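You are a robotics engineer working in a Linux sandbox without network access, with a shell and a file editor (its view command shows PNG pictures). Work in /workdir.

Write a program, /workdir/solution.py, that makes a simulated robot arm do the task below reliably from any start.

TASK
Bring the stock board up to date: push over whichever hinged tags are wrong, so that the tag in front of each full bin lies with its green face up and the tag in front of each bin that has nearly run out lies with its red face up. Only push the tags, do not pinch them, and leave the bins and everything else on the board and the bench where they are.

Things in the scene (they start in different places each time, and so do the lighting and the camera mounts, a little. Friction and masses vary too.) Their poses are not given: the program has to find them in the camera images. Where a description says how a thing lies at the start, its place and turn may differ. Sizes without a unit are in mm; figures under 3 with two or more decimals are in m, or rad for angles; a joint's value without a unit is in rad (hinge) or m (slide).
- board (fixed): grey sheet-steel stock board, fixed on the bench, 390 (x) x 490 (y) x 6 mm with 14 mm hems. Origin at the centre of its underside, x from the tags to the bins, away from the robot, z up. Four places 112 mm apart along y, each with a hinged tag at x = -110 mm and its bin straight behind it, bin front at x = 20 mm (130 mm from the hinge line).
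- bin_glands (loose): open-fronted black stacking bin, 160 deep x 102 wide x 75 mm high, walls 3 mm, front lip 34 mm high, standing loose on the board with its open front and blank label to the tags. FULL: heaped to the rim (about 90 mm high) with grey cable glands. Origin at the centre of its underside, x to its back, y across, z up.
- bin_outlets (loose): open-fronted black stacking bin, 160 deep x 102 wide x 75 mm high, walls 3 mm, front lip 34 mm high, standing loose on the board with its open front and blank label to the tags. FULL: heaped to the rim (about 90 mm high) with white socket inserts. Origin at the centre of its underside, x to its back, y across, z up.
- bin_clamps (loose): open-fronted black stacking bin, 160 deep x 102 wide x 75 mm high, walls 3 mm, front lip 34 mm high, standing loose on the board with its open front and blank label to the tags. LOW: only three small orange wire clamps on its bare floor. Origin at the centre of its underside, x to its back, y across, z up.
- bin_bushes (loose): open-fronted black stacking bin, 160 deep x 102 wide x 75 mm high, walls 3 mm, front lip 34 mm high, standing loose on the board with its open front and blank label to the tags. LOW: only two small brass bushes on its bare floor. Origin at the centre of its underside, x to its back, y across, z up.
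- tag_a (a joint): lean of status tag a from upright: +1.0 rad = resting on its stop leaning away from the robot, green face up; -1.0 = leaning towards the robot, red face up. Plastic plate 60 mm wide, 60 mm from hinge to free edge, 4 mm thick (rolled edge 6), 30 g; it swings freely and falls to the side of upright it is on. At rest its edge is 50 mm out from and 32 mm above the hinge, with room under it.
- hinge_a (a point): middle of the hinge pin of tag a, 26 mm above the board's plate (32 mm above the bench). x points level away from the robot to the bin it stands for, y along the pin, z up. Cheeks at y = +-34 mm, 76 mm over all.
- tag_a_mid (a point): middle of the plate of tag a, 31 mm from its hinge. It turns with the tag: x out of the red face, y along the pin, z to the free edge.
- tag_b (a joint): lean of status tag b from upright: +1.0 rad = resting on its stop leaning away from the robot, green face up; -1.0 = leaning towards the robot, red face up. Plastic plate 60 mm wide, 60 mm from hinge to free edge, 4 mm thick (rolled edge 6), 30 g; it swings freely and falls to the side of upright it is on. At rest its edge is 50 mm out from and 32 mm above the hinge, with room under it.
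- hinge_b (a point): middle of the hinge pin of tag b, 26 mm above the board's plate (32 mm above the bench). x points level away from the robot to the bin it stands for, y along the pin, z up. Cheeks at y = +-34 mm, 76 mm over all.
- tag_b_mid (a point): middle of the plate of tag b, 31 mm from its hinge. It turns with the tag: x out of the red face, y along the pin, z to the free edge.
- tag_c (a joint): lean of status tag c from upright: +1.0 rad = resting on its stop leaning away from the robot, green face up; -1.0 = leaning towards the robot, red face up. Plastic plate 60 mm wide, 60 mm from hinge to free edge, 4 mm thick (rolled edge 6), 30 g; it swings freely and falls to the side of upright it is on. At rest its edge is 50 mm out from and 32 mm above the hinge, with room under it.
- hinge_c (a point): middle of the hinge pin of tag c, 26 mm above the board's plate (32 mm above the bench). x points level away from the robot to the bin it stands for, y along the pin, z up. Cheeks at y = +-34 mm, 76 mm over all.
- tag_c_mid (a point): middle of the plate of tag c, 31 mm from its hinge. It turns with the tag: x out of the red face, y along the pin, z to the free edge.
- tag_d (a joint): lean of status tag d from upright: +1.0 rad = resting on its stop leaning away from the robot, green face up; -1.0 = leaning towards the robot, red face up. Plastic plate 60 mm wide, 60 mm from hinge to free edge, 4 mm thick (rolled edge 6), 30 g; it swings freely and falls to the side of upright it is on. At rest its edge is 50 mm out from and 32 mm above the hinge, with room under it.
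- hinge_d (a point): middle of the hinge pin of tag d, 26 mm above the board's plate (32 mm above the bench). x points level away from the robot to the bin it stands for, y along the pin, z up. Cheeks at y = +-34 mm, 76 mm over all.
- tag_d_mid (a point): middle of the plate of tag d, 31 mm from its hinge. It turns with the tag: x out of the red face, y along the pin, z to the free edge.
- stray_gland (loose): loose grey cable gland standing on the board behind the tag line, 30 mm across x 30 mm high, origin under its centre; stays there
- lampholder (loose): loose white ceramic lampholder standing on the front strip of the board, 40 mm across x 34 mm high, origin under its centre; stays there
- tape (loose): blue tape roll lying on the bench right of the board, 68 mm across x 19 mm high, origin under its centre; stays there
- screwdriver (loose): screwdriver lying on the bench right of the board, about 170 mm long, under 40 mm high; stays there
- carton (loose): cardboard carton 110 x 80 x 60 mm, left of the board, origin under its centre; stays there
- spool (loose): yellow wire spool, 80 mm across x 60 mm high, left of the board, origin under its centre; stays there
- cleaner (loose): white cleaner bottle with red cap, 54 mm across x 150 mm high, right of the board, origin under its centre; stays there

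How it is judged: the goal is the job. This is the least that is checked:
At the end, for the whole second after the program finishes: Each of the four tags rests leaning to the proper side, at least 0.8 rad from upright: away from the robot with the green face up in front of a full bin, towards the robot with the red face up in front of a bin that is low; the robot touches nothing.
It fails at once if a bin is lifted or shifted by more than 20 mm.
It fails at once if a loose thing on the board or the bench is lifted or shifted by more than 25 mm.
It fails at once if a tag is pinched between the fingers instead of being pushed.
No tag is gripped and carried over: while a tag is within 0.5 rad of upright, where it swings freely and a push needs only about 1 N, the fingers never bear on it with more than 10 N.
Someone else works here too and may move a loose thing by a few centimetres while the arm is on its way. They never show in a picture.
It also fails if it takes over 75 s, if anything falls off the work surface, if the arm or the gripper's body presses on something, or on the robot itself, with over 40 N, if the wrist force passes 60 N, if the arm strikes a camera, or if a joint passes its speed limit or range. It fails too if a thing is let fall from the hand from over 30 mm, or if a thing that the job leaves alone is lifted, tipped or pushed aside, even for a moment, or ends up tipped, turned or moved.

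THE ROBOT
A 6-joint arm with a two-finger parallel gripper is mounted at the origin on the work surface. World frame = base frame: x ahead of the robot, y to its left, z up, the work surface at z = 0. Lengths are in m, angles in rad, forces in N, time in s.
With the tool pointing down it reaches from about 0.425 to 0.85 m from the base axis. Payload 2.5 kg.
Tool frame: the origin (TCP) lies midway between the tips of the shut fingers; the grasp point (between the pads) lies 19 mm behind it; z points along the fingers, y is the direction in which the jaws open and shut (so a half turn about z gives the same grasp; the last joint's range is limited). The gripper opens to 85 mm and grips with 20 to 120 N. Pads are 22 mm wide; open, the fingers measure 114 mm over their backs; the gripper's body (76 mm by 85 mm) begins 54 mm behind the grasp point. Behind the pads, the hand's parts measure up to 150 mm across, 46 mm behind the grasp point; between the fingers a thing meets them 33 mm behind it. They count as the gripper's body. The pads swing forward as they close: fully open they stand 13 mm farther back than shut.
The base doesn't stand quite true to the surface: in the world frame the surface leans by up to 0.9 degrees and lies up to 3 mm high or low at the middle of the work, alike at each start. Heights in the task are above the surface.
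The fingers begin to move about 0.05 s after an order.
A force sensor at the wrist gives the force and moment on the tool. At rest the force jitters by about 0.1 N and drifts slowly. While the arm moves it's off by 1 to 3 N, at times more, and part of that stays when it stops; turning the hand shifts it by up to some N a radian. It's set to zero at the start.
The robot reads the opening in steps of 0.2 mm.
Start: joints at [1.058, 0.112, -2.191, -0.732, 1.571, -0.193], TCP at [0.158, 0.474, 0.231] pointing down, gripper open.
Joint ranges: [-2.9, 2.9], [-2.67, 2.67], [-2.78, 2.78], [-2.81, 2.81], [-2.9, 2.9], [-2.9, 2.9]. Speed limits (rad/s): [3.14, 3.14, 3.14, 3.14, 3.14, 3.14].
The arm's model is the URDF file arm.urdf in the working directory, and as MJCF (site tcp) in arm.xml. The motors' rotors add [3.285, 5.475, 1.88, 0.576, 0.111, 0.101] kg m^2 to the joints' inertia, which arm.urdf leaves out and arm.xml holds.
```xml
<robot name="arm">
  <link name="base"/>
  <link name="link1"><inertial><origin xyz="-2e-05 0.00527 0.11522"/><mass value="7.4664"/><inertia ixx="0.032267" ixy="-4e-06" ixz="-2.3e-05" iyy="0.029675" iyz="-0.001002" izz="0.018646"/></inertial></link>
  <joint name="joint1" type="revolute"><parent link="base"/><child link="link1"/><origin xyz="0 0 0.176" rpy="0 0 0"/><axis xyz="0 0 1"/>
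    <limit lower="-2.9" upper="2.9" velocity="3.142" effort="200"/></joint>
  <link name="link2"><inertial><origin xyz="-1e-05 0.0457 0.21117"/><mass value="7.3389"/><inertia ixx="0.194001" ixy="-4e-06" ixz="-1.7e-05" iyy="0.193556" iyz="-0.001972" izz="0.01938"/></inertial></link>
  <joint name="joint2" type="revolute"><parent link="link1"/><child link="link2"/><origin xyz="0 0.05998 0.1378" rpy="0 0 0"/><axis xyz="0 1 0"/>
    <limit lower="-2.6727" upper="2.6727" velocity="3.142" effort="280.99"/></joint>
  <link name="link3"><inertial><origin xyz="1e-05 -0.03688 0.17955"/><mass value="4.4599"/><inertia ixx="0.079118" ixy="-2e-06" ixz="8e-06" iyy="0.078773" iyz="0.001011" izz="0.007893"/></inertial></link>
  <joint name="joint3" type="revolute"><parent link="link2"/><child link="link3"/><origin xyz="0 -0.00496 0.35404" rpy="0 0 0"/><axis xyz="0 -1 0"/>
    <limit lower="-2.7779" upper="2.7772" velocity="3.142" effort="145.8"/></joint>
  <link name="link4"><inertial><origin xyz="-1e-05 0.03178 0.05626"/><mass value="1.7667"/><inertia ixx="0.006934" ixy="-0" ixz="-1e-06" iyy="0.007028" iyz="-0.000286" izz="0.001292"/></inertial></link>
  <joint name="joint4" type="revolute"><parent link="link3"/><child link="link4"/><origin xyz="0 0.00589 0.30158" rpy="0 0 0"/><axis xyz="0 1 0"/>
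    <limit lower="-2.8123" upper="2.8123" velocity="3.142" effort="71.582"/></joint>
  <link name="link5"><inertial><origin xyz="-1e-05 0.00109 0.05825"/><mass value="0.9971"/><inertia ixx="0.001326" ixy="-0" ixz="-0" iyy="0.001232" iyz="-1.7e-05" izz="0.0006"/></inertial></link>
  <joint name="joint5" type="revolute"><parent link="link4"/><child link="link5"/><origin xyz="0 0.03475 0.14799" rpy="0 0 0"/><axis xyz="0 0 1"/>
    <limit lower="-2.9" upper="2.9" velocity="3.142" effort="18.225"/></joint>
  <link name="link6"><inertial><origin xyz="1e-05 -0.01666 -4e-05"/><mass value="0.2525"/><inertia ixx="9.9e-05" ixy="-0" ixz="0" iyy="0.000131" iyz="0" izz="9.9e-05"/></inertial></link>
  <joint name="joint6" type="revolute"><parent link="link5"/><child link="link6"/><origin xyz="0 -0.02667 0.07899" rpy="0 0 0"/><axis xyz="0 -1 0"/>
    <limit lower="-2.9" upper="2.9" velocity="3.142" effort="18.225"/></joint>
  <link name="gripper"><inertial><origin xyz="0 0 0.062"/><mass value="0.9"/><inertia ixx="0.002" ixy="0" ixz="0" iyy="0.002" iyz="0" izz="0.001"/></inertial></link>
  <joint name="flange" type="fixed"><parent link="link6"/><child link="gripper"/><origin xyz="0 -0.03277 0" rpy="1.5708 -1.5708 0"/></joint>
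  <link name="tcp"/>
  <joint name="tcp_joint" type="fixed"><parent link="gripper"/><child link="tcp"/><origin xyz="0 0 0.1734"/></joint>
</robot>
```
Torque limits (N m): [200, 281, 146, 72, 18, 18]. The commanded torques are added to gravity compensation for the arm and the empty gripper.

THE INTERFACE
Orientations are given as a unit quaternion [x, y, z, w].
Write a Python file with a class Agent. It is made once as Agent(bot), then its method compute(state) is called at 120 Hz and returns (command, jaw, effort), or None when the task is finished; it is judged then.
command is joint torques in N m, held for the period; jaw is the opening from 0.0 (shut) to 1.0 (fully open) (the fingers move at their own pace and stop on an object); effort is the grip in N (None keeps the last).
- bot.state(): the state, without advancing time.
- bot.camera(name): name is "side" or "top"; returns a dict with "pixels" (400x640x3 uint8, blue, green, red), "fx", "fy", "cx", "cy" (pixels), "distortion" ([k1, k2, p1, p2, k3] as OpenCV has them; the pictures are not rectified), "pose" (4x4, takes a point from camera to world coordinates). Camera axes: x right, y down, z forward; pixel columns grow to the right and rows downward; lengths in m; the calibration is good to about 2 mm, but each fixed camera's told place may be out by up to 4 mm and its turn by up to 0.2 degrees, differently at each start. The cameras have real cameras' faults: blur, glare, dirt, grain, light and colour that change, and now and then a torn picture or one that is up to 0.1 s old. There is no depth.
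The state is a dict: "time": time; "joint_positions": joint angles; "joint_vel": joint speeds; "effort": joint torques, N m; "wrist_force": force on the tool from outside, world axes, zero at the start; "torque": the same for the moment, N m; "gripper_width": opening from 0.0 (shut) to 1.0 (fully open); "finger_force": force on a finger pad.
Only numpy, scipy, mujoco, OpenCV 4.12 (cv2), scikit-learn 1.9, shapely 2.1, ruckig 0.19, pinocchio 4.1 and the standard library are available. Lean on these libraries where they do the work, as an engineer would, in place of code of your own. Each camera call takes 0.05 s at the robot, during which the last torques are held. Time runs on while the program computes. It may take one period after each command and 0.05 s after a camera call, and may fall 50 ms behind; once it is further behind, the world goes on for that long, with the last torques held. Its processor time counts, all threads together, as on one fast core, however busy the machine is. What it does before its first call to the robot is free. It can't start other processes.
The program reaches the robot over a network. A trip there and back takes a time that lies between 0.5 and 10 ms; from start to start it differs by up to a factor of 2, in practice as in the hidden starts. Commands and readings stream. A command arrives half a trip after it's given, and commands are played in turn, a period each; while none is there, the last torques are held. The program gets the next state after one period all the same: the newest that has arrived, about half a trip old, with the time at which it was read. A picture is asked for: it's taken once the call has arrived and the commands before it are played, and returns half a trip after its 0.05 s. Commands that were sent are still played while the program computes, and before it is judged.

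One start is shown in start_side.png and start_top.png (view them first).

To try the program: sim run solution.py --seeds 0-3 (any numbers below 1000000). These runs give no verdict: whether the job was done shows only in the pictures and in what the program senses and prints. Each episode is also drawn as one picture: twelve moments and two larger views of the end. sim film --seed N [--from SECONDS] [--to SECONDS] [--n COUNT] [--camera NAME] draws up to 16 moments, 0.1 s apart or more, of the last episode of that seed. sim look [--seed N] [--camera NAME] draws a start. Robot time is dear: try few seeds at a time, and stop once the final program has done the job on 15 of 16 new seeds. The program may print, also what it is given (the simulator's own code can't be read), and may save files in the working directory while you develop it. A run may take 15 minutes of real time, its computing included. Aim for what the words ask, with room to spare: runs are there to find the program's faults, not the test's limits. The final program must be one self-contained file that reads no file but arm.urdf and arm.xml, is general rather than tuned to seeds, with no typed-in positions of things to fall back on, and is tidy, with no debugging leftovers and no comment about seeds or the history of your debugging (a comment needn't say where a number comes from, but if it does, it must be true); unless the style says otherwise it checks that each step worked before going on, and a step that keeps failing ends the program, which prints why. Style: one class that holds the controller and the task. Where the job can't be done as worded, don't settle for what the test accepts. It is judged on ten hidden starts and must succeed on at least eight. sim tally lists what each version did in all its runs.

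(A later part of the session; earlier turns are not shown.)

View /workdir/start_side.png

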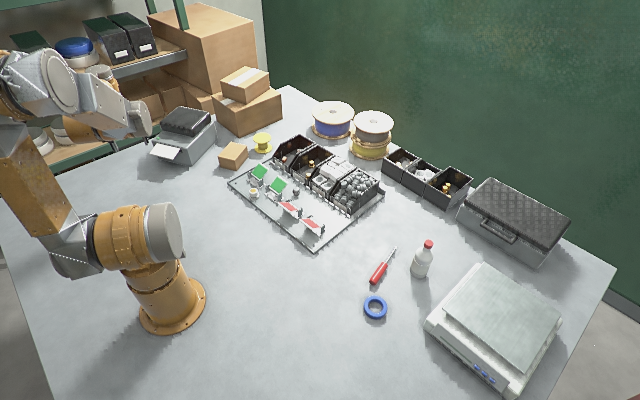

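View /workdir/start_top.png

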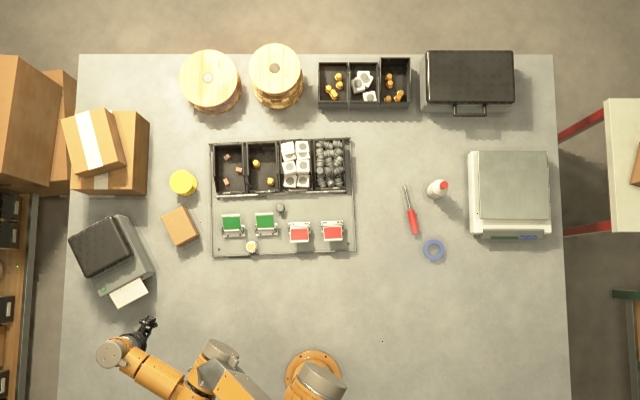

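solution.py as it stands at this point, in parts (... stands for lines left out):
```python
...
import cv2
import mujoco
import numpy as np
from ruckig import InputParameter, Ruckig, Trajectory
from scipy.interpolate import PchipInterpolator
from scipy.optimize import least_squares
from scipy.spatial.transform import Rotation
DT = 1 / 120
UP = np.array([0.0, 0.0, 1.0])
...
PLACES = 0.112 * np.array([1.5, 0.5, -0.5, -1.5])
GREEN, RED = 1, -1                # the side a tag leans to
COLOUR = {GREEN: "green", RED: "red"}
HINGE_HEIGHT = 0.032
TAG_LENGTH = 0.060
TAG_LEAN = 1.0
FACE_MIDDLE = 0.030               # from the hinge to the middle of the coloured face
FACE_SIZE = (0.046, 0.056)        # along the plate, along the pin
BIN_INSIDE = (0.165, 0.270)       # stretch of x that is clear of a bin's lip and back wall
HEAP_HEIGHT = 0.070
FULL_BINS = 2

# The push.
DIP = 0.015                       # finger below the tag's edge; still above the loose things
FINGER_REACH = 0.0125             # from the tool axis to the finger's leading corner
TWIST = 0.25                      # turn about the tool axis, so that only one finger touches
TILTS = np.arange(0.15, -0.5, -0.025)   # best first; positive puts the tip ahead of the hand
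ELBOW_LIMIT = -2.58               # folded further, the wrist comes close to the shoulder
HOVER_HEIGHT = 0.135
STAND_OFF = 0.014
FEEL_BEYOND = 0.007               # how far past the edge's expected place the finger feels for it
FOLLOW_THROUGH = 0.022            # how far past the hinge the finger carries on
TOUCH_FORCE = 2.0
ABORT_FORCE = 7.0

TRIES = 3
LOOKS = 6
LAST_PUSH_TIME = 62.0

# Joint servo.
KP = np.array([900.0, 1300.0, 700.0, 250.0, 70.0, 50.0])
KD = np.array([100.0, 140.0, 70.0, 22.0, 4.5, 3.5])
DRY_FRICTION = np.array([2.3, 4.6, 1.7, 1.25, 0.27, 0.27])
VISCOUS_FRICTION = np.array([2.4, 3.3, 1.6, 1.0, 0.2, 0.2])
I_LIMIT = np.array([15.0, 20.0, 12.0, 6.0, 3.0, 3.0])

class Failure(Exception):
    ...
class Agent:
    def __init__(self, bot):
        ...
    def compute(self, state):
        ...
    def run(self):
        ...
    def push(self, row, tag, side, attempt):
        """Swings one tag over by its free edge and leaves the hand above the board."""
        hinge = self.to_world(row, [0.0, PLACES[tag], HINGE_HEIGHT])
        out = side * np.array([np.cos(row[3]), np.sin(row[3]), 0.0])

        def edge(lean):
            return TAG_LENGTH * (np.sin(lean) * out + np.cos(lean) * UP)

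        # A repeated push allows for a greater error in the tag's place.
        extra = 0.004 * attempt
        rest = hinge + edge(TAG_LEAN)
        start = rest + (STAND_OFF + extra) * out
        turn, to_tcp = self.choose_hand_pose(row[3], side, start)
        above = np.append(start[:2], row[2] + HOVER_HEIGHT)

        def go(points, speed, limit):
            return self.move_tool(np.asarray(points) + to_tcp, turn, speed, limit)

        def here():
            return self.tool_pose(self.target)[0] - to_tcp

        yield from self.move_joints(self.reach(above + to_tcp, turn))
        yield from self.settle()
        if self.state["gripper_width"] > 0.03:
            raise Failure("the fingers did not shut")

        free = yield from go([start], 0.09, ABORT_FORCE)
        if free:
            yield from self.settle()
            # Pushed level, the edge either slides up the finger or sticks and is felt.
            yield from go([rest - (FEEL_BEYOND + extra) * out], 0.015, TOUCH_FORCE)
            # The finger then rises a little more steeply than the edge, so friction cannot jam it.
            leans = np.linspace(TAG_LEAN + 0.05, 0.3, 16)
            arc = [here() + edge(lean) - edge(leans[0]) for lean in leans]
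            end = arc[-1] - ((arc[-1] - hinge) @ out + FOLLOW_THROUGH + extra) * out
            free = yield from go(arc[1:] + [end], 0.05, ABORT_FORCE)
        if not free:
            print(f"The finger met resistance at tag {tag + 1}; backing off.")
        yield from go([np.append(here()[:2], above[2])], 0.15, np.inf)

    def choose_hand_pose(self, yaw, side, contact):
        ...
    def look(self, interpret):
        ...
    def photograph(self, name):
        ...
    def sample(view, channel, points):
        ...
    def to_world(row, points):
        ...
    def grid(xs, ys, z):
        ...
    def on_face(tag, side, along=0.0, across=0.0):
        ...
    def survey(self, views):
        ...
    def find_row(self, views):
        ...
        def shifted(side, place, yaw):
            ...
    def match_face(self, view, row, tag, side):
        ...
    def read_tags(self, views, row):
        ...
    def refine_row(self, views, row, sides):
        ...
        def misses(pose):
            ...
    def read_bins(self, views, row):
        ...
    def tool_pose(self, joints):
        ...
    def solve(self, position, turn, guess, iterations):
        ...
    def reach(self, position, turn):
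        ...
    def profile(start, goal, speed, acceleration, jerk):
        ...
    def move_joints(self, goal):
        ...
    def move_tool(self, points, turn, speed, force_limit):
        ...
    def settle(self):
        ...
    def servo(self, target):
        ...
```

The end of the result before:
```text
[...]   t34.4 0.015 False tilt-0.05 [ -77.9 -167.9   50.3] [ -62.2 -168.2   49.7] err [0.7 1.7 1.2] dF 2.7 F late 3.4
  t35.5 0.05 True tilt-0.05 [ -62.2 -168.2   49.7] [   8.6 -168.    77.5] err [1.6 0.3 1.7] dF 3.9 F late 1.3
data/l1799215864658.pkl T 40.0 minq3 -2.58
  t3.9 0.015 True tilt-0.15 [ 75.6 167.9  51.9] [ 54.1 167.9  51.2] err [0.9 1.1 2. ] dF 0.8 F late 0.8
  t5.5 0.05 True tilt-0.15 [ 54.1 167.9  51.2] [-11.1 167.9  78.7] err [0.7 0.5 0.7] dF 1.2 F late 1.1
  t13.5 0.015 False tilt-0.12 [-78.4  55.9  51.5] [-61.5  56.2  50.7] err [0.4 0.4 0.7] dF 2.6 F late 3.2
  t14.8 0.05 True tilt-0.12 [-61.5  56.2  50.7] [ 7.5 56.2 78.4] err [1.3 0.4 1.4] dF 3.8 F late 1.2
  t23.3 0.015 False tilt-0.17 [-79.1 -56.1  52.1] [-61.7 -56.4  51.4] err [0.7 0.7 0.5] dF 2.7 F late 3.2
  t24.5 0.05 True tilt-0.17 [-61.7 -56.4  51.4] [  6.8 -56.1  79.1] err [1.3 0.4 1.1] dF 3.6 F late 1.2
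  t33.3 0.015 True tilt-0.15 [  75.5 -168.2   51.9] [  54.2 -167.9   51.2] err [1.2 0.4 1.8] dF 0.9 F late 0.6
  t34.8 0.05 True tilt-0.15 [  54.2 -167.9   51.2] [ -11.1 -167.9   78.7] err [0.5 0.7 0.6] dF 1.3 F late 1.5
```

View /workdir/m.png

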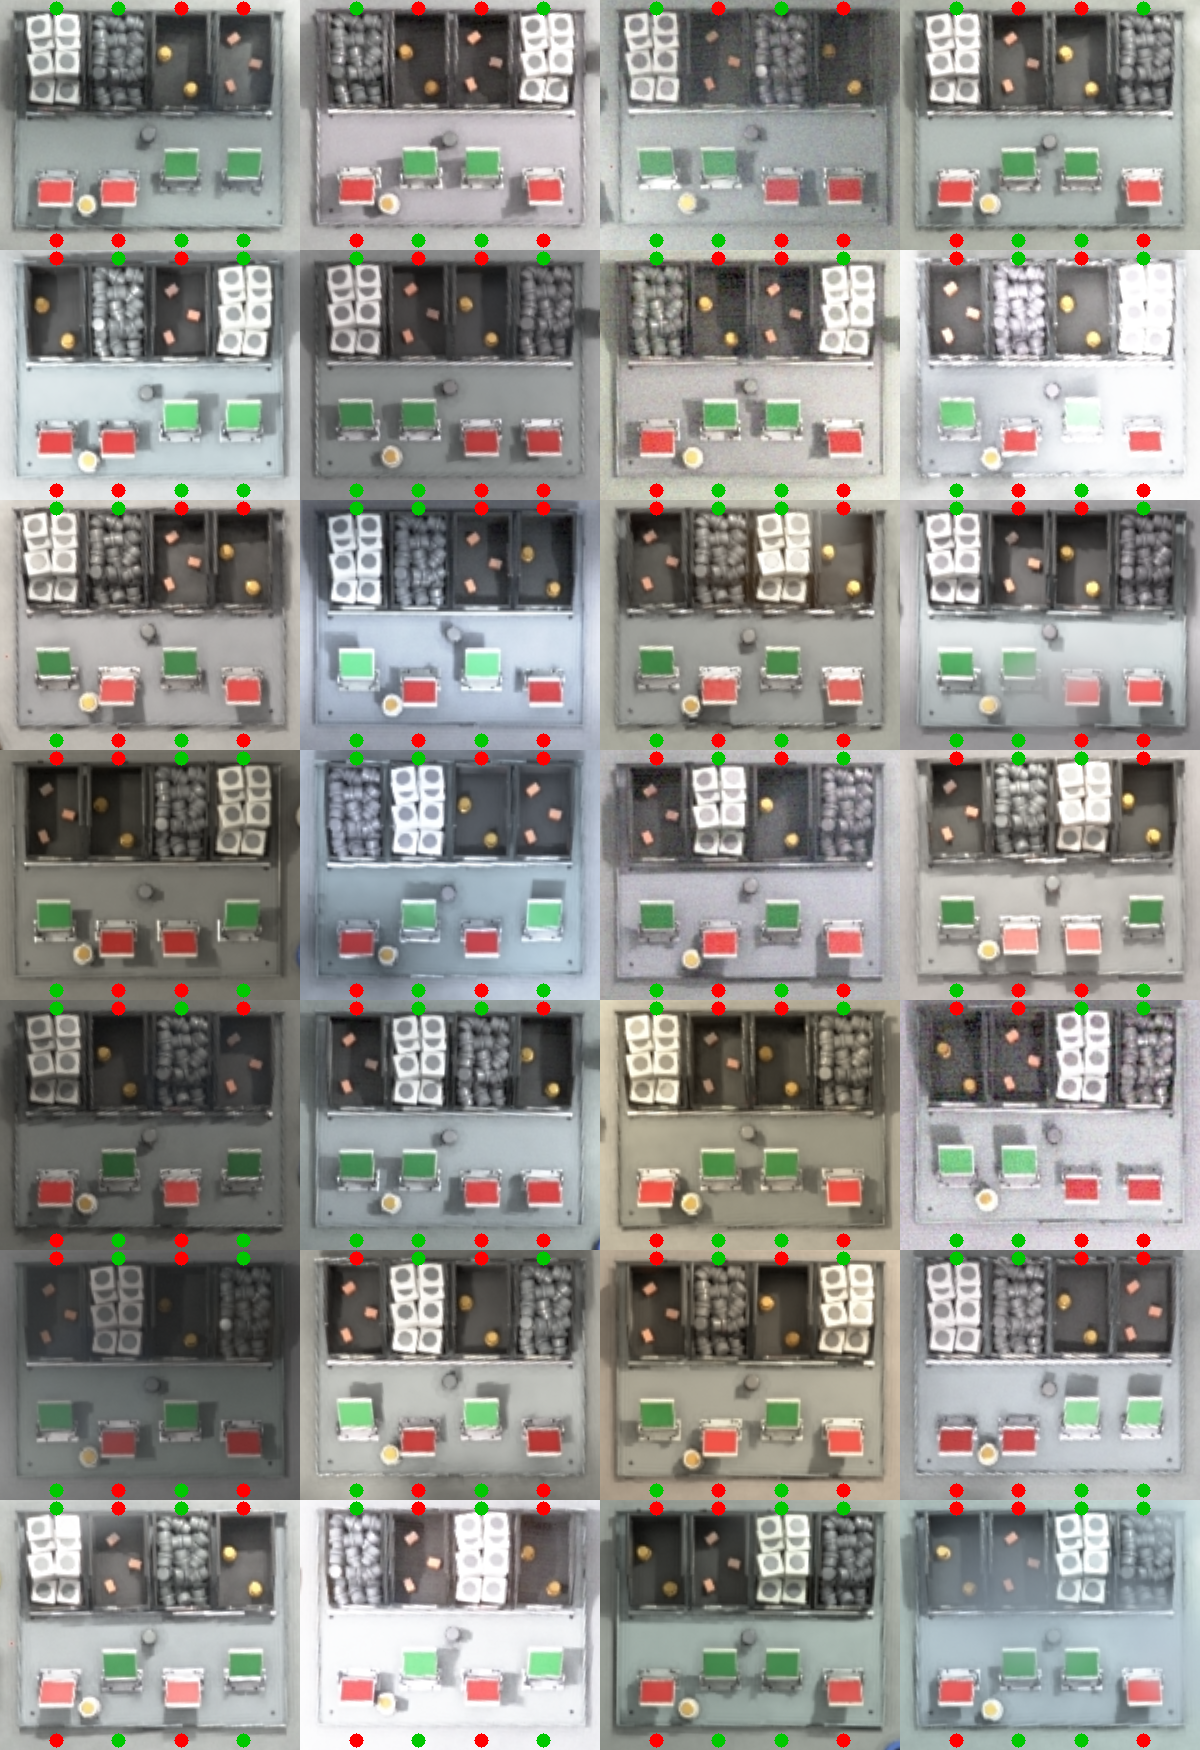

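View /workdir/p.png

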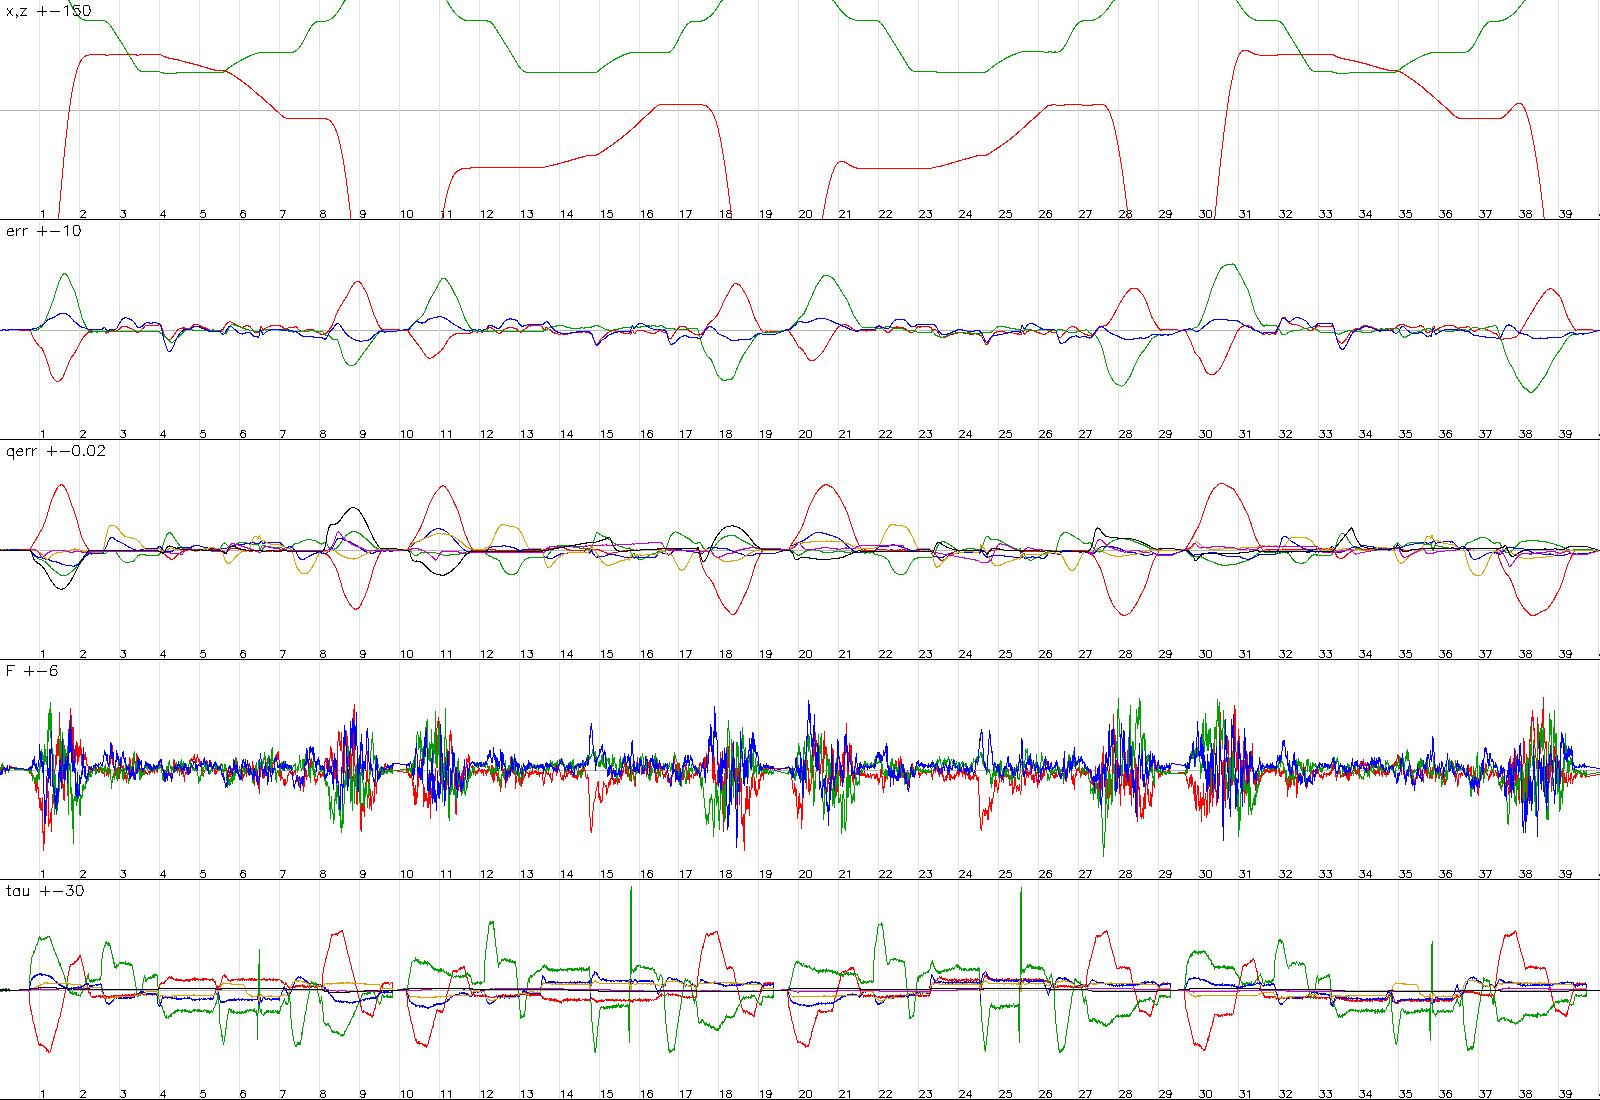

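```bash
cd /workdir; python - <<'E'
s=open('solution.py').read()
def rep(a,b):
    global s
    assert s.count(a)==1,a
    s=s.replace(a,b)
rep("HOVER_HEIGHT = 0.135\nSTAND_OFF = 0.014\n","LIFT = 0.070                      # straight down to a push and straight up from it\nSTAND_OFF = 0.014                 # gap to the tag's edge on the way down\n")
rep("        above = np.append(start[:2], row[2] + HOVER_HEIGHT)\n","")
rep("self.reach(above + to_tcp, turn)","self.reach(start + LIFT * UP + to_tcp, turn)")
rep("go([np.append(here()[:2], above[2])], 0.15","go([here() + LIFT * UP], 0.15")
rep("0.3, 16)","0.3, 7)")
rep("LAST_PUSH_TIME = 62.0","LAST_PUSH_TIME = 60.0")
rep("# Joint servo.","# The joint servo.")
open('solution.py','w').write(s)
E
sed -n 1,175p solution.py; sim run solution.py --seeds 1000-1007
```

```text
"""Brings the stock board up to date by pushing the wrong tags over with shut fingers.

The arm looks from its start pose, where it hides nothing, pushes one wrong tag over, goes back
and looks again, until the cameras show every tag on its proper side.
"""
import cv2
import mujoco
import numpy as np
from ruckig import InputParameter, Ruckig, Trajectory
from scipy.interpolate import PchipInterpolator
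from scipy.optimize import least_squares
from scipy.spatial.transform import Rotation

DT = 1 / 120
UP = np.array([0.0, 0.0, 1.0])

# The board, in the row frame: origin on the bench under the middle of the hinge line,
# x towards the bins, y along the pins.
PLACES = 0.112 * np.array([1.5, 0.5, -0.5, -1.5])
GREEN, RED = 1, -1                # the side a tag leans to
COLOUR = {GREEN: "green", RED: "red"}
HINGE_HEIGHT = 0.032
TAG_LENGTH = 0.060
TAG_LEAN = 1.0
FACE_MIDDLE = 0.030               # from the hinge to the middle of the coloured face
FACE_SIZE = (0.046, 0.056)        # along the plate, along the pin
BIN_INSIDE = (0.165, 0.270)       # stretch of x that is clear of a bin's lip and back wall
HEAP_HEIGHT = 0.070
FULL_BINS = 2

# The push.
DIP = 0.015                       # finger below the tag's edge; still above the loose things
FINGER_REACH = 0.0125             # from the tool axis to the finger's leading corner
TWIST = 0.25                      # turn about the tool axis, so that only one finger touches
TILTS = np.arange(0.15, -0.5, -0.025)   # best first; positive puts the tip ahead of the hand
ELBOW_LIMIT = -2.58               # folded further, the wrist comes close to the shoulder
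LIFT = 0.070                      # straight down to a push and straight up from it
STAND_OFF = 0.014                 # gap to the tag's edge on the way down
FEEL_BEYOND = 0.007               # how far past the edge's expected place the finger feels for it
FOLLOW_THROUGH = 0.022            # how far past the hinge the finger carries on
TOUCH_FORCE = 2.0
ABORT_FORCE = 7.0

TRIES = 3
LOOKS = 6
LAST_PUSH_TIME = 60.0

# The joint servo.
KP = np.array([900.0, 1300.0, 700.0, 250.0, 70.0, 50.0])
KD = np.array([100.0, 140.0, 70.0, 22.0, 4.5, 3.5])
DRY_FRICTION = np.array([2.3, 4.6, 1.7, 1.25, 0.27, 0.27])
VISCOUS_FRICTION = np.array([2.4, 3.3, 1.6, 1.0, 0.2, 0.2])
I_LIMIT = np.array([15.0, 20.0, 12.0, 6.0, 3.0, 3.0])


class Failure(Exception):
    """A step that cannot be made to work."""


class Agent:
    def __init__(self, bot):
        cv2.setNumThreads(1)
        self.bot = bot
        self.model = mujoco.MjModel.from_xml_path("arm.xml")
        self.data = mujoco.MjData(self.model)
        self.state = None
        self.target = None
        self.target_vel = np.zeros(6)
        self.integral = np.zeros(6)
        self.force = np.zeros(3)
        self.tare = np.zeros(3)
        self.steps = self.run()

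    def compute(self, state):
        self.state = state
        self.force += 0.3 * (np.asarray(state["wrist_force"]) - self.force)
        try:
            return next(self.steps), 0.0, 20.0
        except StopIteration:
            return None
        except Failure as failure:
            print(f"Stopped: {failure}")
            return None

    # ------------------------------------------------------------------ task

    def run(self):
        home = self.target = np.array(self.state["joint_positions"])
        row, sides, wanted = yield from self.look(self.survey)
        print("Tags, left to right:", *(COLOUR[s] for s in sides),
              "- wanted:", *(COLOUR[s] for s in wanted))
        tries = np.zeros(len(PLACES), int)
        while (sides != wanted).any():
            tag = min(np.flatnonzero(sides != wanted), key=lambda i: tries[i])
            if tries[tag] == TRIES:
                raise Failure(f"tag {tag + 1} is still wrong after {TRIES} pushes")
            if self.state["time"] > LAST_PUSH_TIME:
                raise Failure(f"no time left to push tag {tag + 1}")
            yield from self.push(row, tag, sides[tag], tries[tag])
            tries[tag] += 1
            yield from self.move_joints(home)
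            sides = yield from self.look(lambda views: self.read_tags(views, row))
            print(f"After pushing tag {tag + 1}:", *(COLOUR[s] for s in sides))
        print("The board is up to date.")

    def push(self, row, tag, side, attempt):
        """Swings one tag over by its free edge and leaves the hand above the board."""
        hinge = self.to_world(row, [0.0, PLACES[tag], HINGE_HEIGHT])
        out = side * np.array([np.cos(row[3]), np.sin(row[3]), 0.0])

        def edge(lean):
            return TAG_LENGTH * (np.sin(lean) * out + np.cos(lean) * UP)

        # A repeated push allows for a greater error in the tag's place.
        extra = 0.004 * attempt
        rest = hinge + edge(TAG_LEAN)
        start = rest + (STAND_OFF + extra) * out
        turn, to_tcp = self.choose_hand_pose(row[3], side, start)

        def go(points, speed, limit):
            return self.move_tool(np.asarray(points) + to_tcp, turn, speed, limit)

        def here():
            return self.tool_pose(self.target)[0] - to_tcp

        yield from self.move_joints(self.reach(start + LIFT * UP + to_tcp, turn))
        yield from self.settle()
        if self.state["gripper_width"] > 0.03:
            raise Failure("the fingers did not shut")

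        free = yield from go([start], 0.09, ABORT_FORCE)
        if free:
            yield from self.settle()
            # Pushed level, the edge either slides up the finger or sticks and is felt.
            yield from go([rest - (FEEL_BEYOND + extra) * out], 0.015, TOUCH_FORCE)
            # The finger then rises a little more steeply than the edge, so friction cannot jam it.
            leans = np.linspace(TAG_LEAN + 0.05, 0.3, 7)
            arc = [here() + edge(lean) - edge(leans[0]) for lean in leans]
            end = arc[-1] - ((arc[-1] - hinge) @ out + FOLLOW_THROUGH + extra) * out
            free = yield from go(arc[1:] + [end], 0.05, ABORT_FORCE)
        if not free:
            print(f"The finger met resistance at tag {tag + 1}; backing off.")
        yield from go([here() + LIFT * UP], 0.15, np.inf)

    def choose_hand_pose(self, yaw, side, contact):
        """The tool's turn, and the offset from the finger's contact point to the TCP.

        The tip is tilted under the tag as far as the elbow allows; close to the base that can
        mean a tilt the other way.
        """
        for tilt in TILTS:
            tilted = Rotation.from_euler("ZYX", [yaw, side * tilt, np.pi])
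            depth = (DIP - 2 * FINGER_REACH * max(np.sin(tilt), 0.0)) / np.cos(tilt)
            offset = tilted.apply([side * FINGER_REACH, 0.0, depth])
            turn = (tilted * Rotation.from_euler("z", TWIST)).as_matrix()
            joints, error = self.solve(contact + offset, turn, self.target, 30)
            if error < 1e-4 and ELBOW_LIMIT < joints[2] < -0.4:
                return turn, offset
        raise Failure("a tag is out of reach")

    # ---------------------------------------------------------------- vision

    def look(self, interpret):
        """Takes pictures with the arm at rest until interpret() can make sense of them."""
        for _ in range(LOOKS):
            yield from self.settle()
            # The servo cannot run meanwhile: the arm rests on its gravity compensation.
            yield np.zeros(6)
            try:
                result = interpret([self.photograph(name) for name in ("top", "side")])
            except Failure as failure:
                result = failure
            yield np.zeros(6)
            self.target, self.integral = np.array(self.state["joint_positions"]), np.zeros(6)
            if not isinstance(result, Failure):
seed 1000: ran (21.57 s, 0.28 s of it while the program computed)
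  peaks (forces smoothed over 0.04 s; joint_speed as a share of its limit): {'wrist_N': 3.23, 'joint_speed': 0.41}
  printed:
    Tags, left to right: green red green red - wanted: green green red red
    After pushing tag 2: green green green red
    After pushing tag 3: green green red red
    The board is up to date.
seed 1001: ran (22.82 s, 0.2 s of it while the program computed)
  peaks (forces smoothed over 0.04 s; joint_speed as a share of its limit): {'wrist_N': 1.68, 'joint_speed': 0.42}
  printed:
    Tags, left to right: green green red red - wanted: green red red green
    After pushing tag 2: green red red red
    After pushing tag 4: green red red green
    The board is up to date.
seed 1002: ran (41.63 s, 0.27 s of it while the program computed)
  peaks (forces smoothed over 0.04 s; joint_speed as a share of its limit): {'wrist_N': 3.4, 'joint_speed': 0.42}
  printed:
    Tags, left to right: green red red green - wanted: red green green red
    After pushing tag 1: red red red green
    After pushing tag 2: red green red green
    After pushing tag 3: red green green green
    After pushing tag 4: red green green red
    The board is up to date.
seed 1003: ran (40.78 s, 0.17 s of it while the program computed)
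  peaks (forces smoothed over 0.04 s; joint_speed as a share of its limit): {'wrist_N': 3.45, 'joint_speed': 0.42}
  printed:
    Tags, left to right: green red green red - wanted: red green red green
    After pushing tag 1: red red green red
    After pushing tag 2: red green green red
    After pushing tag 3: red green red red
    After pushing tag 4: red green red green
    The board is up to date.
seed 1004: ran (41.96 s, 0.29 s of it while the program computed)
  peaks (forces smoothed over 0.04 s; joint_speed as a share of its limit): {'wrist_N': 3.56, 'joint_speed': 0.42}
  printed:
    Tags, left to right: red red green green - wanted: green green red red
    After pushing tag 1: green red green green
    After pushing tag 2: green green green green
    After pushing tag 3: green green red green
    After pushing tag 4: green green red red
    The board is up to date.
seed 1005: ran (40.61 s, 0.22 s of it while the program computed)
  peaks (forces smoothed over 0.04 s; joint_speed as a share of its limit): {'wrist_N': 3.4, 'joint_speed': 0.42}
  printed:
    Tags, left to right: green green red red - wanted: red red green green
    After pushing tag 1: red green red red
    After pushing tag 2: red red red red
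    After pushing tag 3: red red green red
    After pushing tag 4: red red green green
    The board is up to date.
seed 1006: ran (41.73 s, 0.18 s of it while the program computed)
  peaks (forces smoothed over 0.04 s; joint_speed as a share of its limit): {'wrist_N': 3.56, 'joint_speed': 0.42}
  printed:
    Tags, left to right: green green red red - wanted: red red green green
    After pushing tag 1: red green red red
    After pushing tag 2: red red red red
    After pushing tag 3: red red green red
    After pushing tag 4: red red green green
    The board is up to date.
seed 1007: ran (42.33 s, 0.23 s of it while the program computed)
  peaks (forces smoothed over 0.04 s; joint_speed as a share of its limit): {'wrist_N': 3.75, 'joint_speed': 0.42}
  printed:
    Tags, left to right: green red green red - wanted: red green red green
    After pushing tag 1: red red green red
    After pushing tag 2: red green green red
    After pushing tag 3: red green red red
    After pushing tag 4: red green red green
    The board is up to date.
seed 1000 drawn, picture: /workdir/pics/film_54_1000.png
seed 1001 drawn, picture: /workdir/pics/film_54_1001.png
seed 1002 drawn, picture: /workdir/pics/film_54_1002.png
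seed 1003 drawn, picture: /workdir/pics/film_54_1003.png
seed 1004 drawn, picture: /workdir/pics/film_54_1004.png
seed 1005 drawn, picture: /workdir/pics/film_54_1005.png
seed 1006 drawn, picture: /workdir/pics/film_54_1006.png
seed 1007 drawn, picture: /workdir/pics/film_54_1007.png
8 run
```

```bash
cd /workdir; sim run solution.py --seeds 1008-1015 | grep -v "After push"; python - <<'E'
import cv2,glob,numpy as np
for k,r in enumerate([range(1000,1008),range(1008,1016)]):
    o=[]
    for s in r:
        im=cv2.imread(glob.glob(f'pics/film_*_{s}.png')[0])
        a=cv2.resize(im[50:200,60:260],(400,300),interpolation=cv2.INTER_CUBIC)
        b=im[775:1075,720:1120]; c=im[760:1060,90:490]
        o.append(np.hstack([a,b,c]))
    cv2.imwrite(f'end{k}.png',np.vstack(o))
E
sim tally
```

View /workdir/end0.png

View /workdir/end1.png

```text
seed 1008: ran (41.78 s, 0.31 s of it while the program computed)
  peaks (forces smoothed over 0.04 s; joint_speed as a share of its limit): {'wrist_N': 3.32, 'joint_speed': 0.42}
  printed:
    Tags, left to right: green red green red - wanted: red green red green
    The board is up to date.
seed 1009: ran (21.29 s, 0.37 s of it while the program computed)
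  peaks (forces smoothed over 0.04 s; joint_speed as a share of its limit): {'wrist_N': 3.17, 'joint_speed': 0.41}
  printed:
    Tags, left to right: green red red green - wanted: red green red green
    The board is up to date.
seed 1010: ran (21.16 s, 0.17 s of it while the program computed)
  peaks (forces smoothed over 0.04 s; joint_speed as a share of its limit): {'wrist_N': 3.47, 'joint_speed': 0.41}
  printed:
    Tags, left to right: green green red red - wanted: red green green red
    The board is up to date.
seed 1011: ran (22.07 s, 0.28 s of it while the program computed)
  peaks (forces smoothed over 0.04 s; joint_speed as a share of its limit): {'wrist_N': 1.7, 'joint_speed': 0.42}
  printed:
    Tags, left to right: red green red green - wanted: green green red red
    The board is up to date.
seed 1012: ran (39.74 s, 0.13 s of it while the program computed)
  peaks (forces smoothed over 0.04 s; joint_speed as a share of its limit): {'wrist_N': 3.4, 'joint_speed': 0.42}
  printed:
    Tags, left to right: red green green red - wanted: green red red green
    The board is up to date.
seed 1013: ran (41.23 s, 0.19 s of it while the program computed)
  peaks (forces smoothed over 0.04 s; joint_speed as a share of its limit): {'wrist_N': 3.01, 'joint_speed': 0.42}
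  printed:
    Tags, left to right: green red green red - wanted: red green red green
    The board is up to date.
seed 1014: ran (21.31 s, 0.27 s of it while the program computed)
  peaks (forces smoothed over 0.04 s; joint_speed as a share of its limit): {'wrist_N': 3.11, 'joint_speed': 0.41}
  printed:
    Tags, left to right: green red green red - wanted: green green red red
    The board is up to date.
seed 1015: ran (22.44 s, 0.12 s of it while the program computed)
  peaks (forces smoothed over 0.04 s; joint_speed as a share of its limit): {'wrist_N': 3.38, 'joint_speed': 0.42}
  printed:
    Tags, left to right: green green red red - wanted: green red red green
    The board is up to date.
seed 1008 drawn, picture: /workdir/pics/film_62_1008.png
seed 1009 drawn, picture: /workdir/pics/film_62_1009.png
seed 1010 drawn, picture: /workdir/pics/film_62_1010.png
seed 1011 drawn, picture: /workdir/pics/film_62_1011.png
seed 1012 drawn, picture: /workdir/pics/film_62_1012.png
seed 1013 drawn, picture: /workdir/pics/film_62_1013.png
seed 1014 drawn, picture: /workdir/pics/film_62_1014.png
seed 1015 drawn, picture: /workdir/pics/film_62_1015.png
8 run
version 1, grab.py: 40 runs, on seeds 0-39; peak wrist force 1 N, highest fall 0 mm, largest shift of a thing to be left alone 0 mm
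version 2, dev.py: 1 runs, on seeds 0; peak wrist force 4 N, highest fall 0 mm, largest shift of a thing to be left alone 0 mm
version 3, touch.py: 1 runs, on seeds 3; peak wrist force 8 N, highest fall 0 mm, largest shift of a thing to be left alone 0 mm
version 4, dev.py: 4 runs, on seeds 8,11,16,35; peak wrist force 4 N, highest fall 0 mm, largest shift of a thing to be left alone 0 mm
version 5, solution.py as it stands: 16 runs, on seeds 1000-1015; peak wrist force 4 N, highest fall 0 mm, largest shift of a thing to be left alone 0 mm
```

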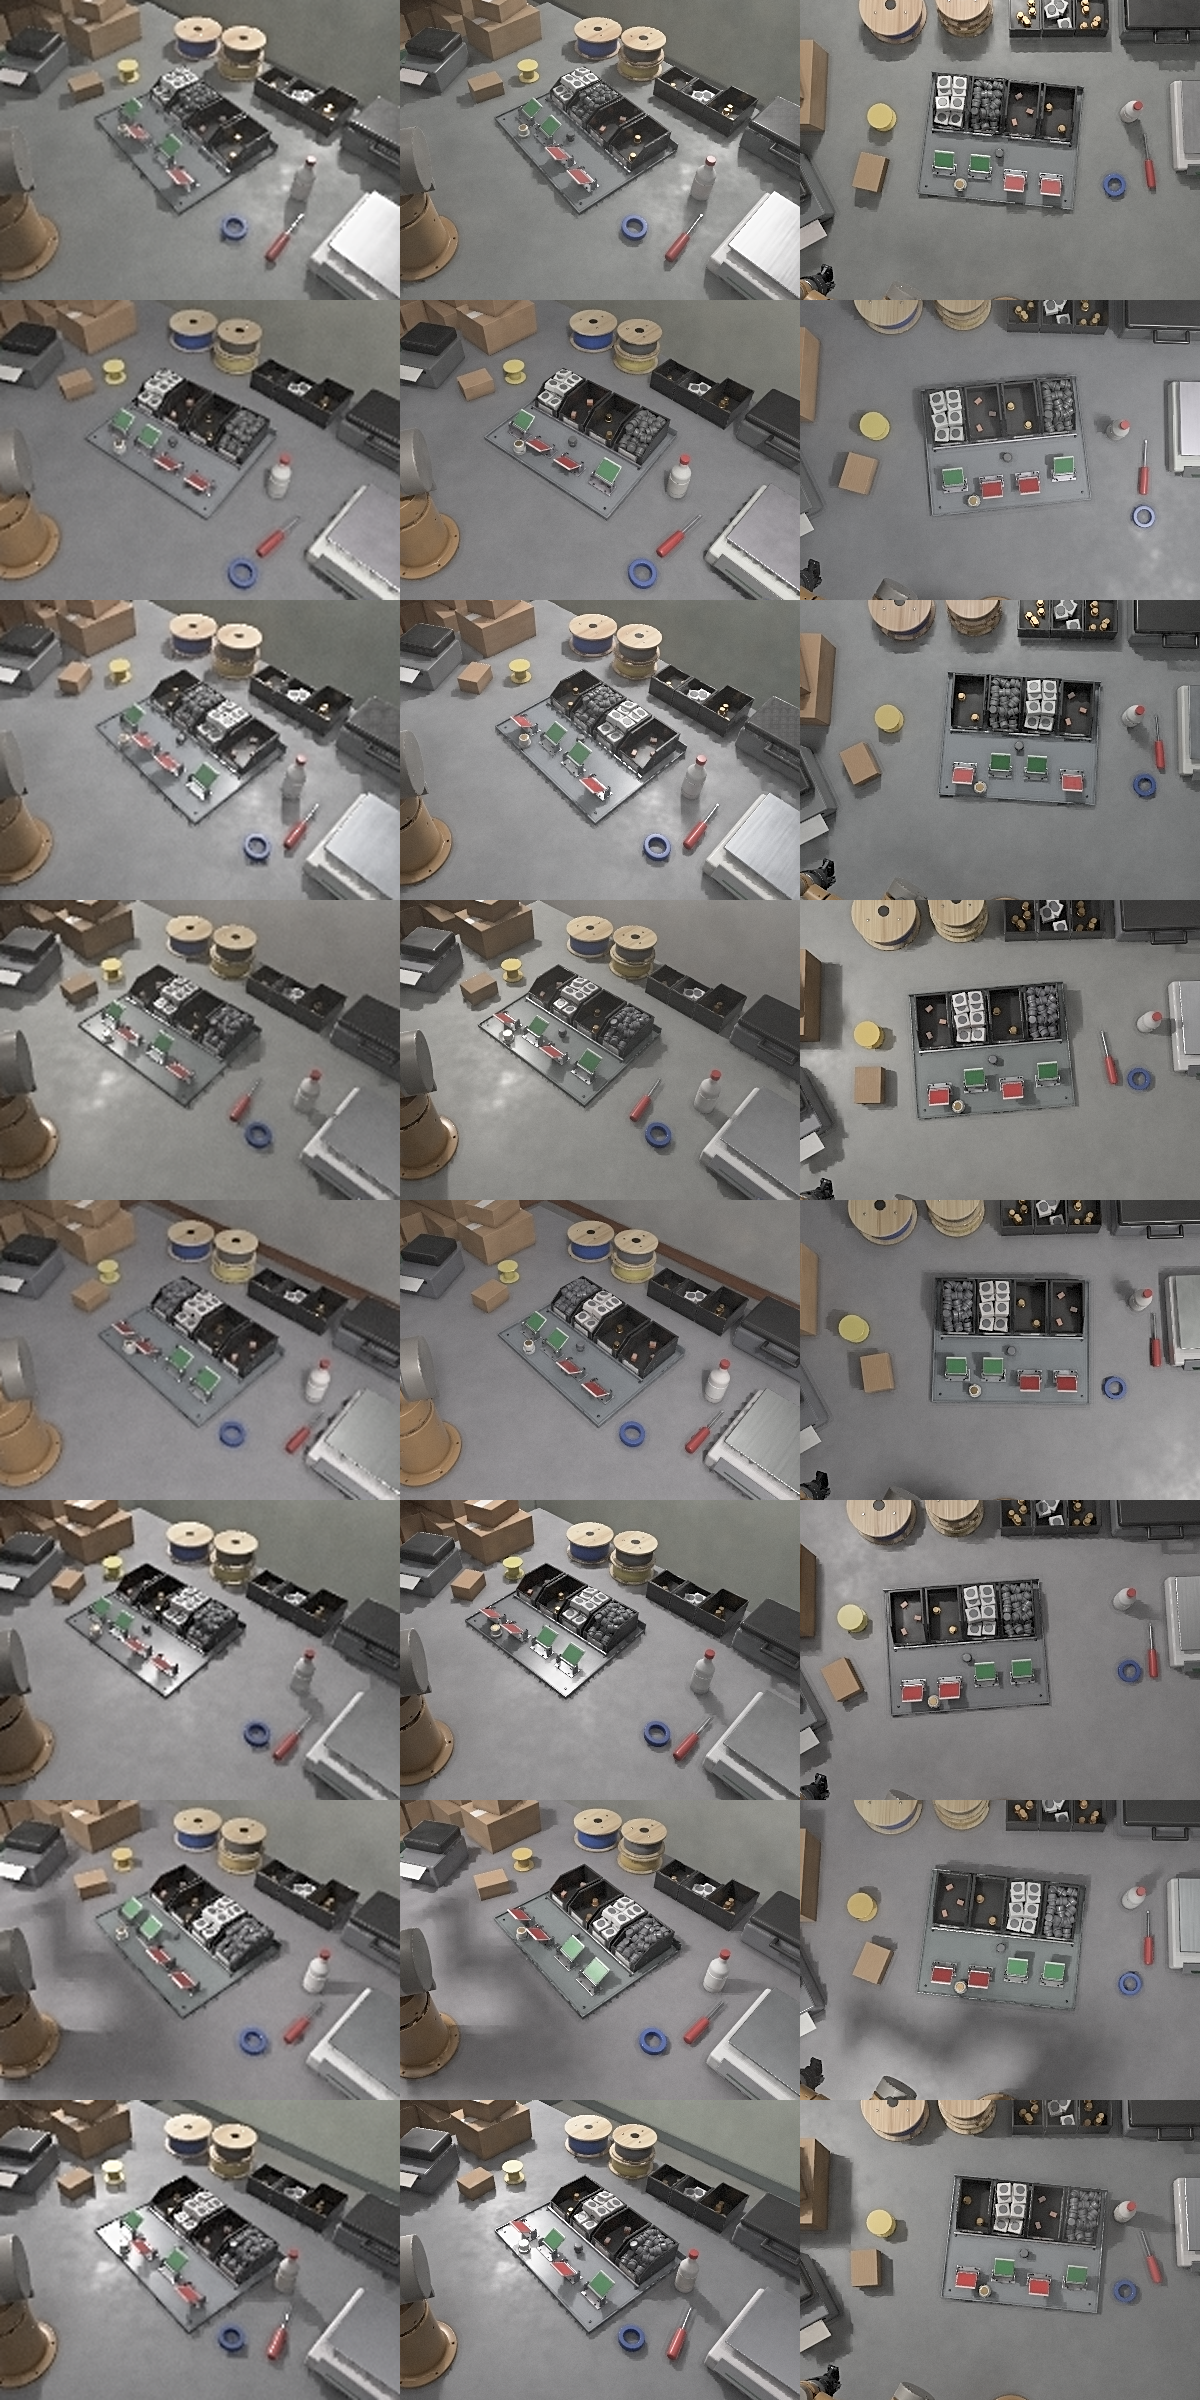

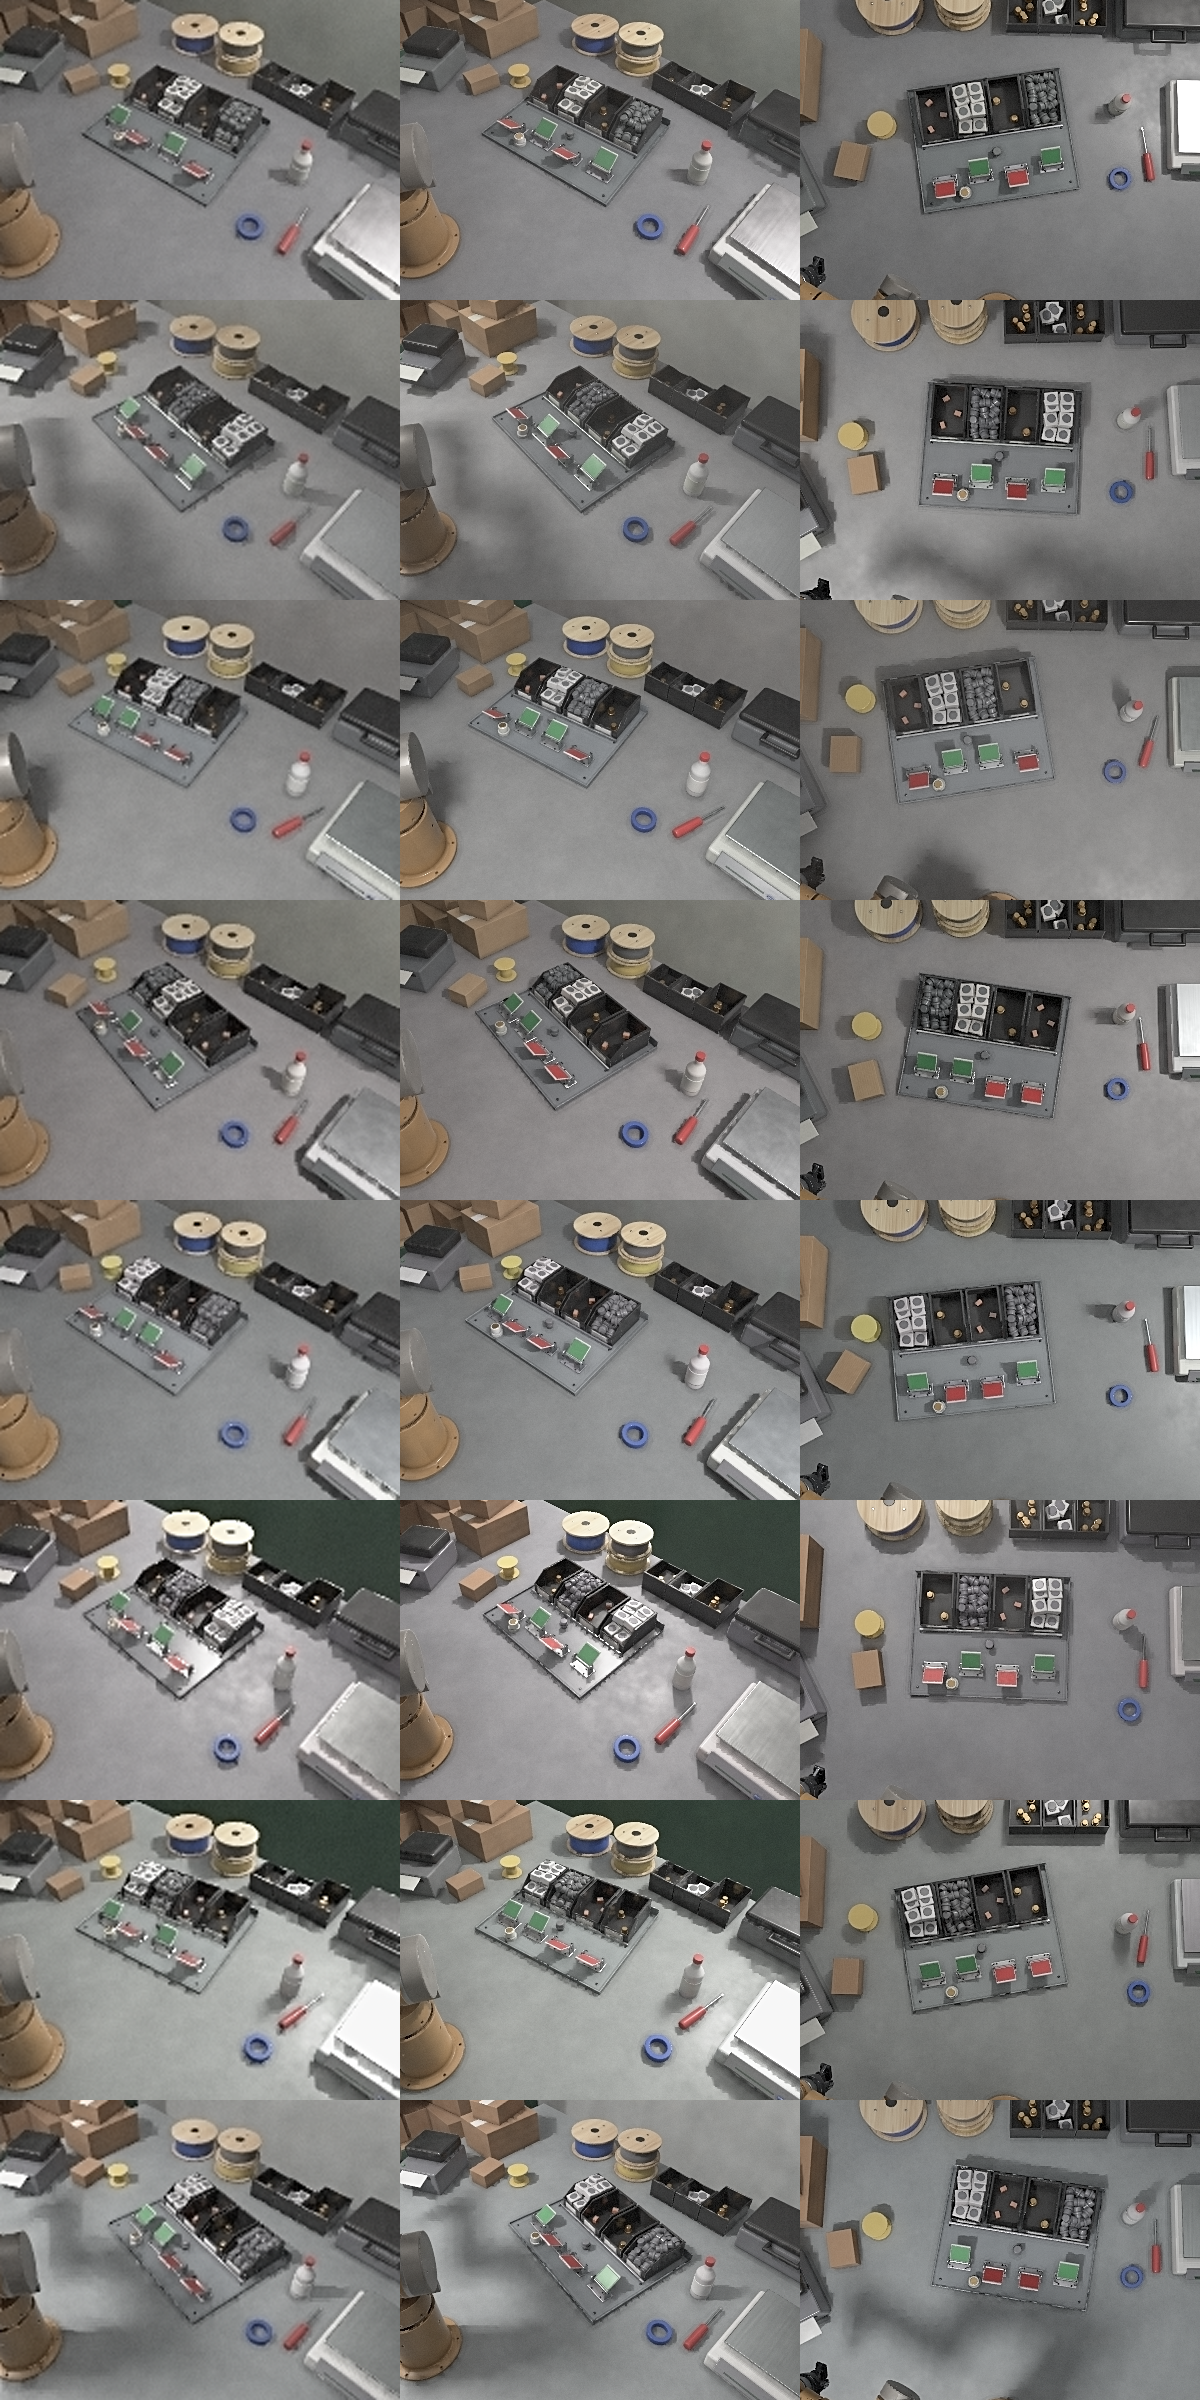

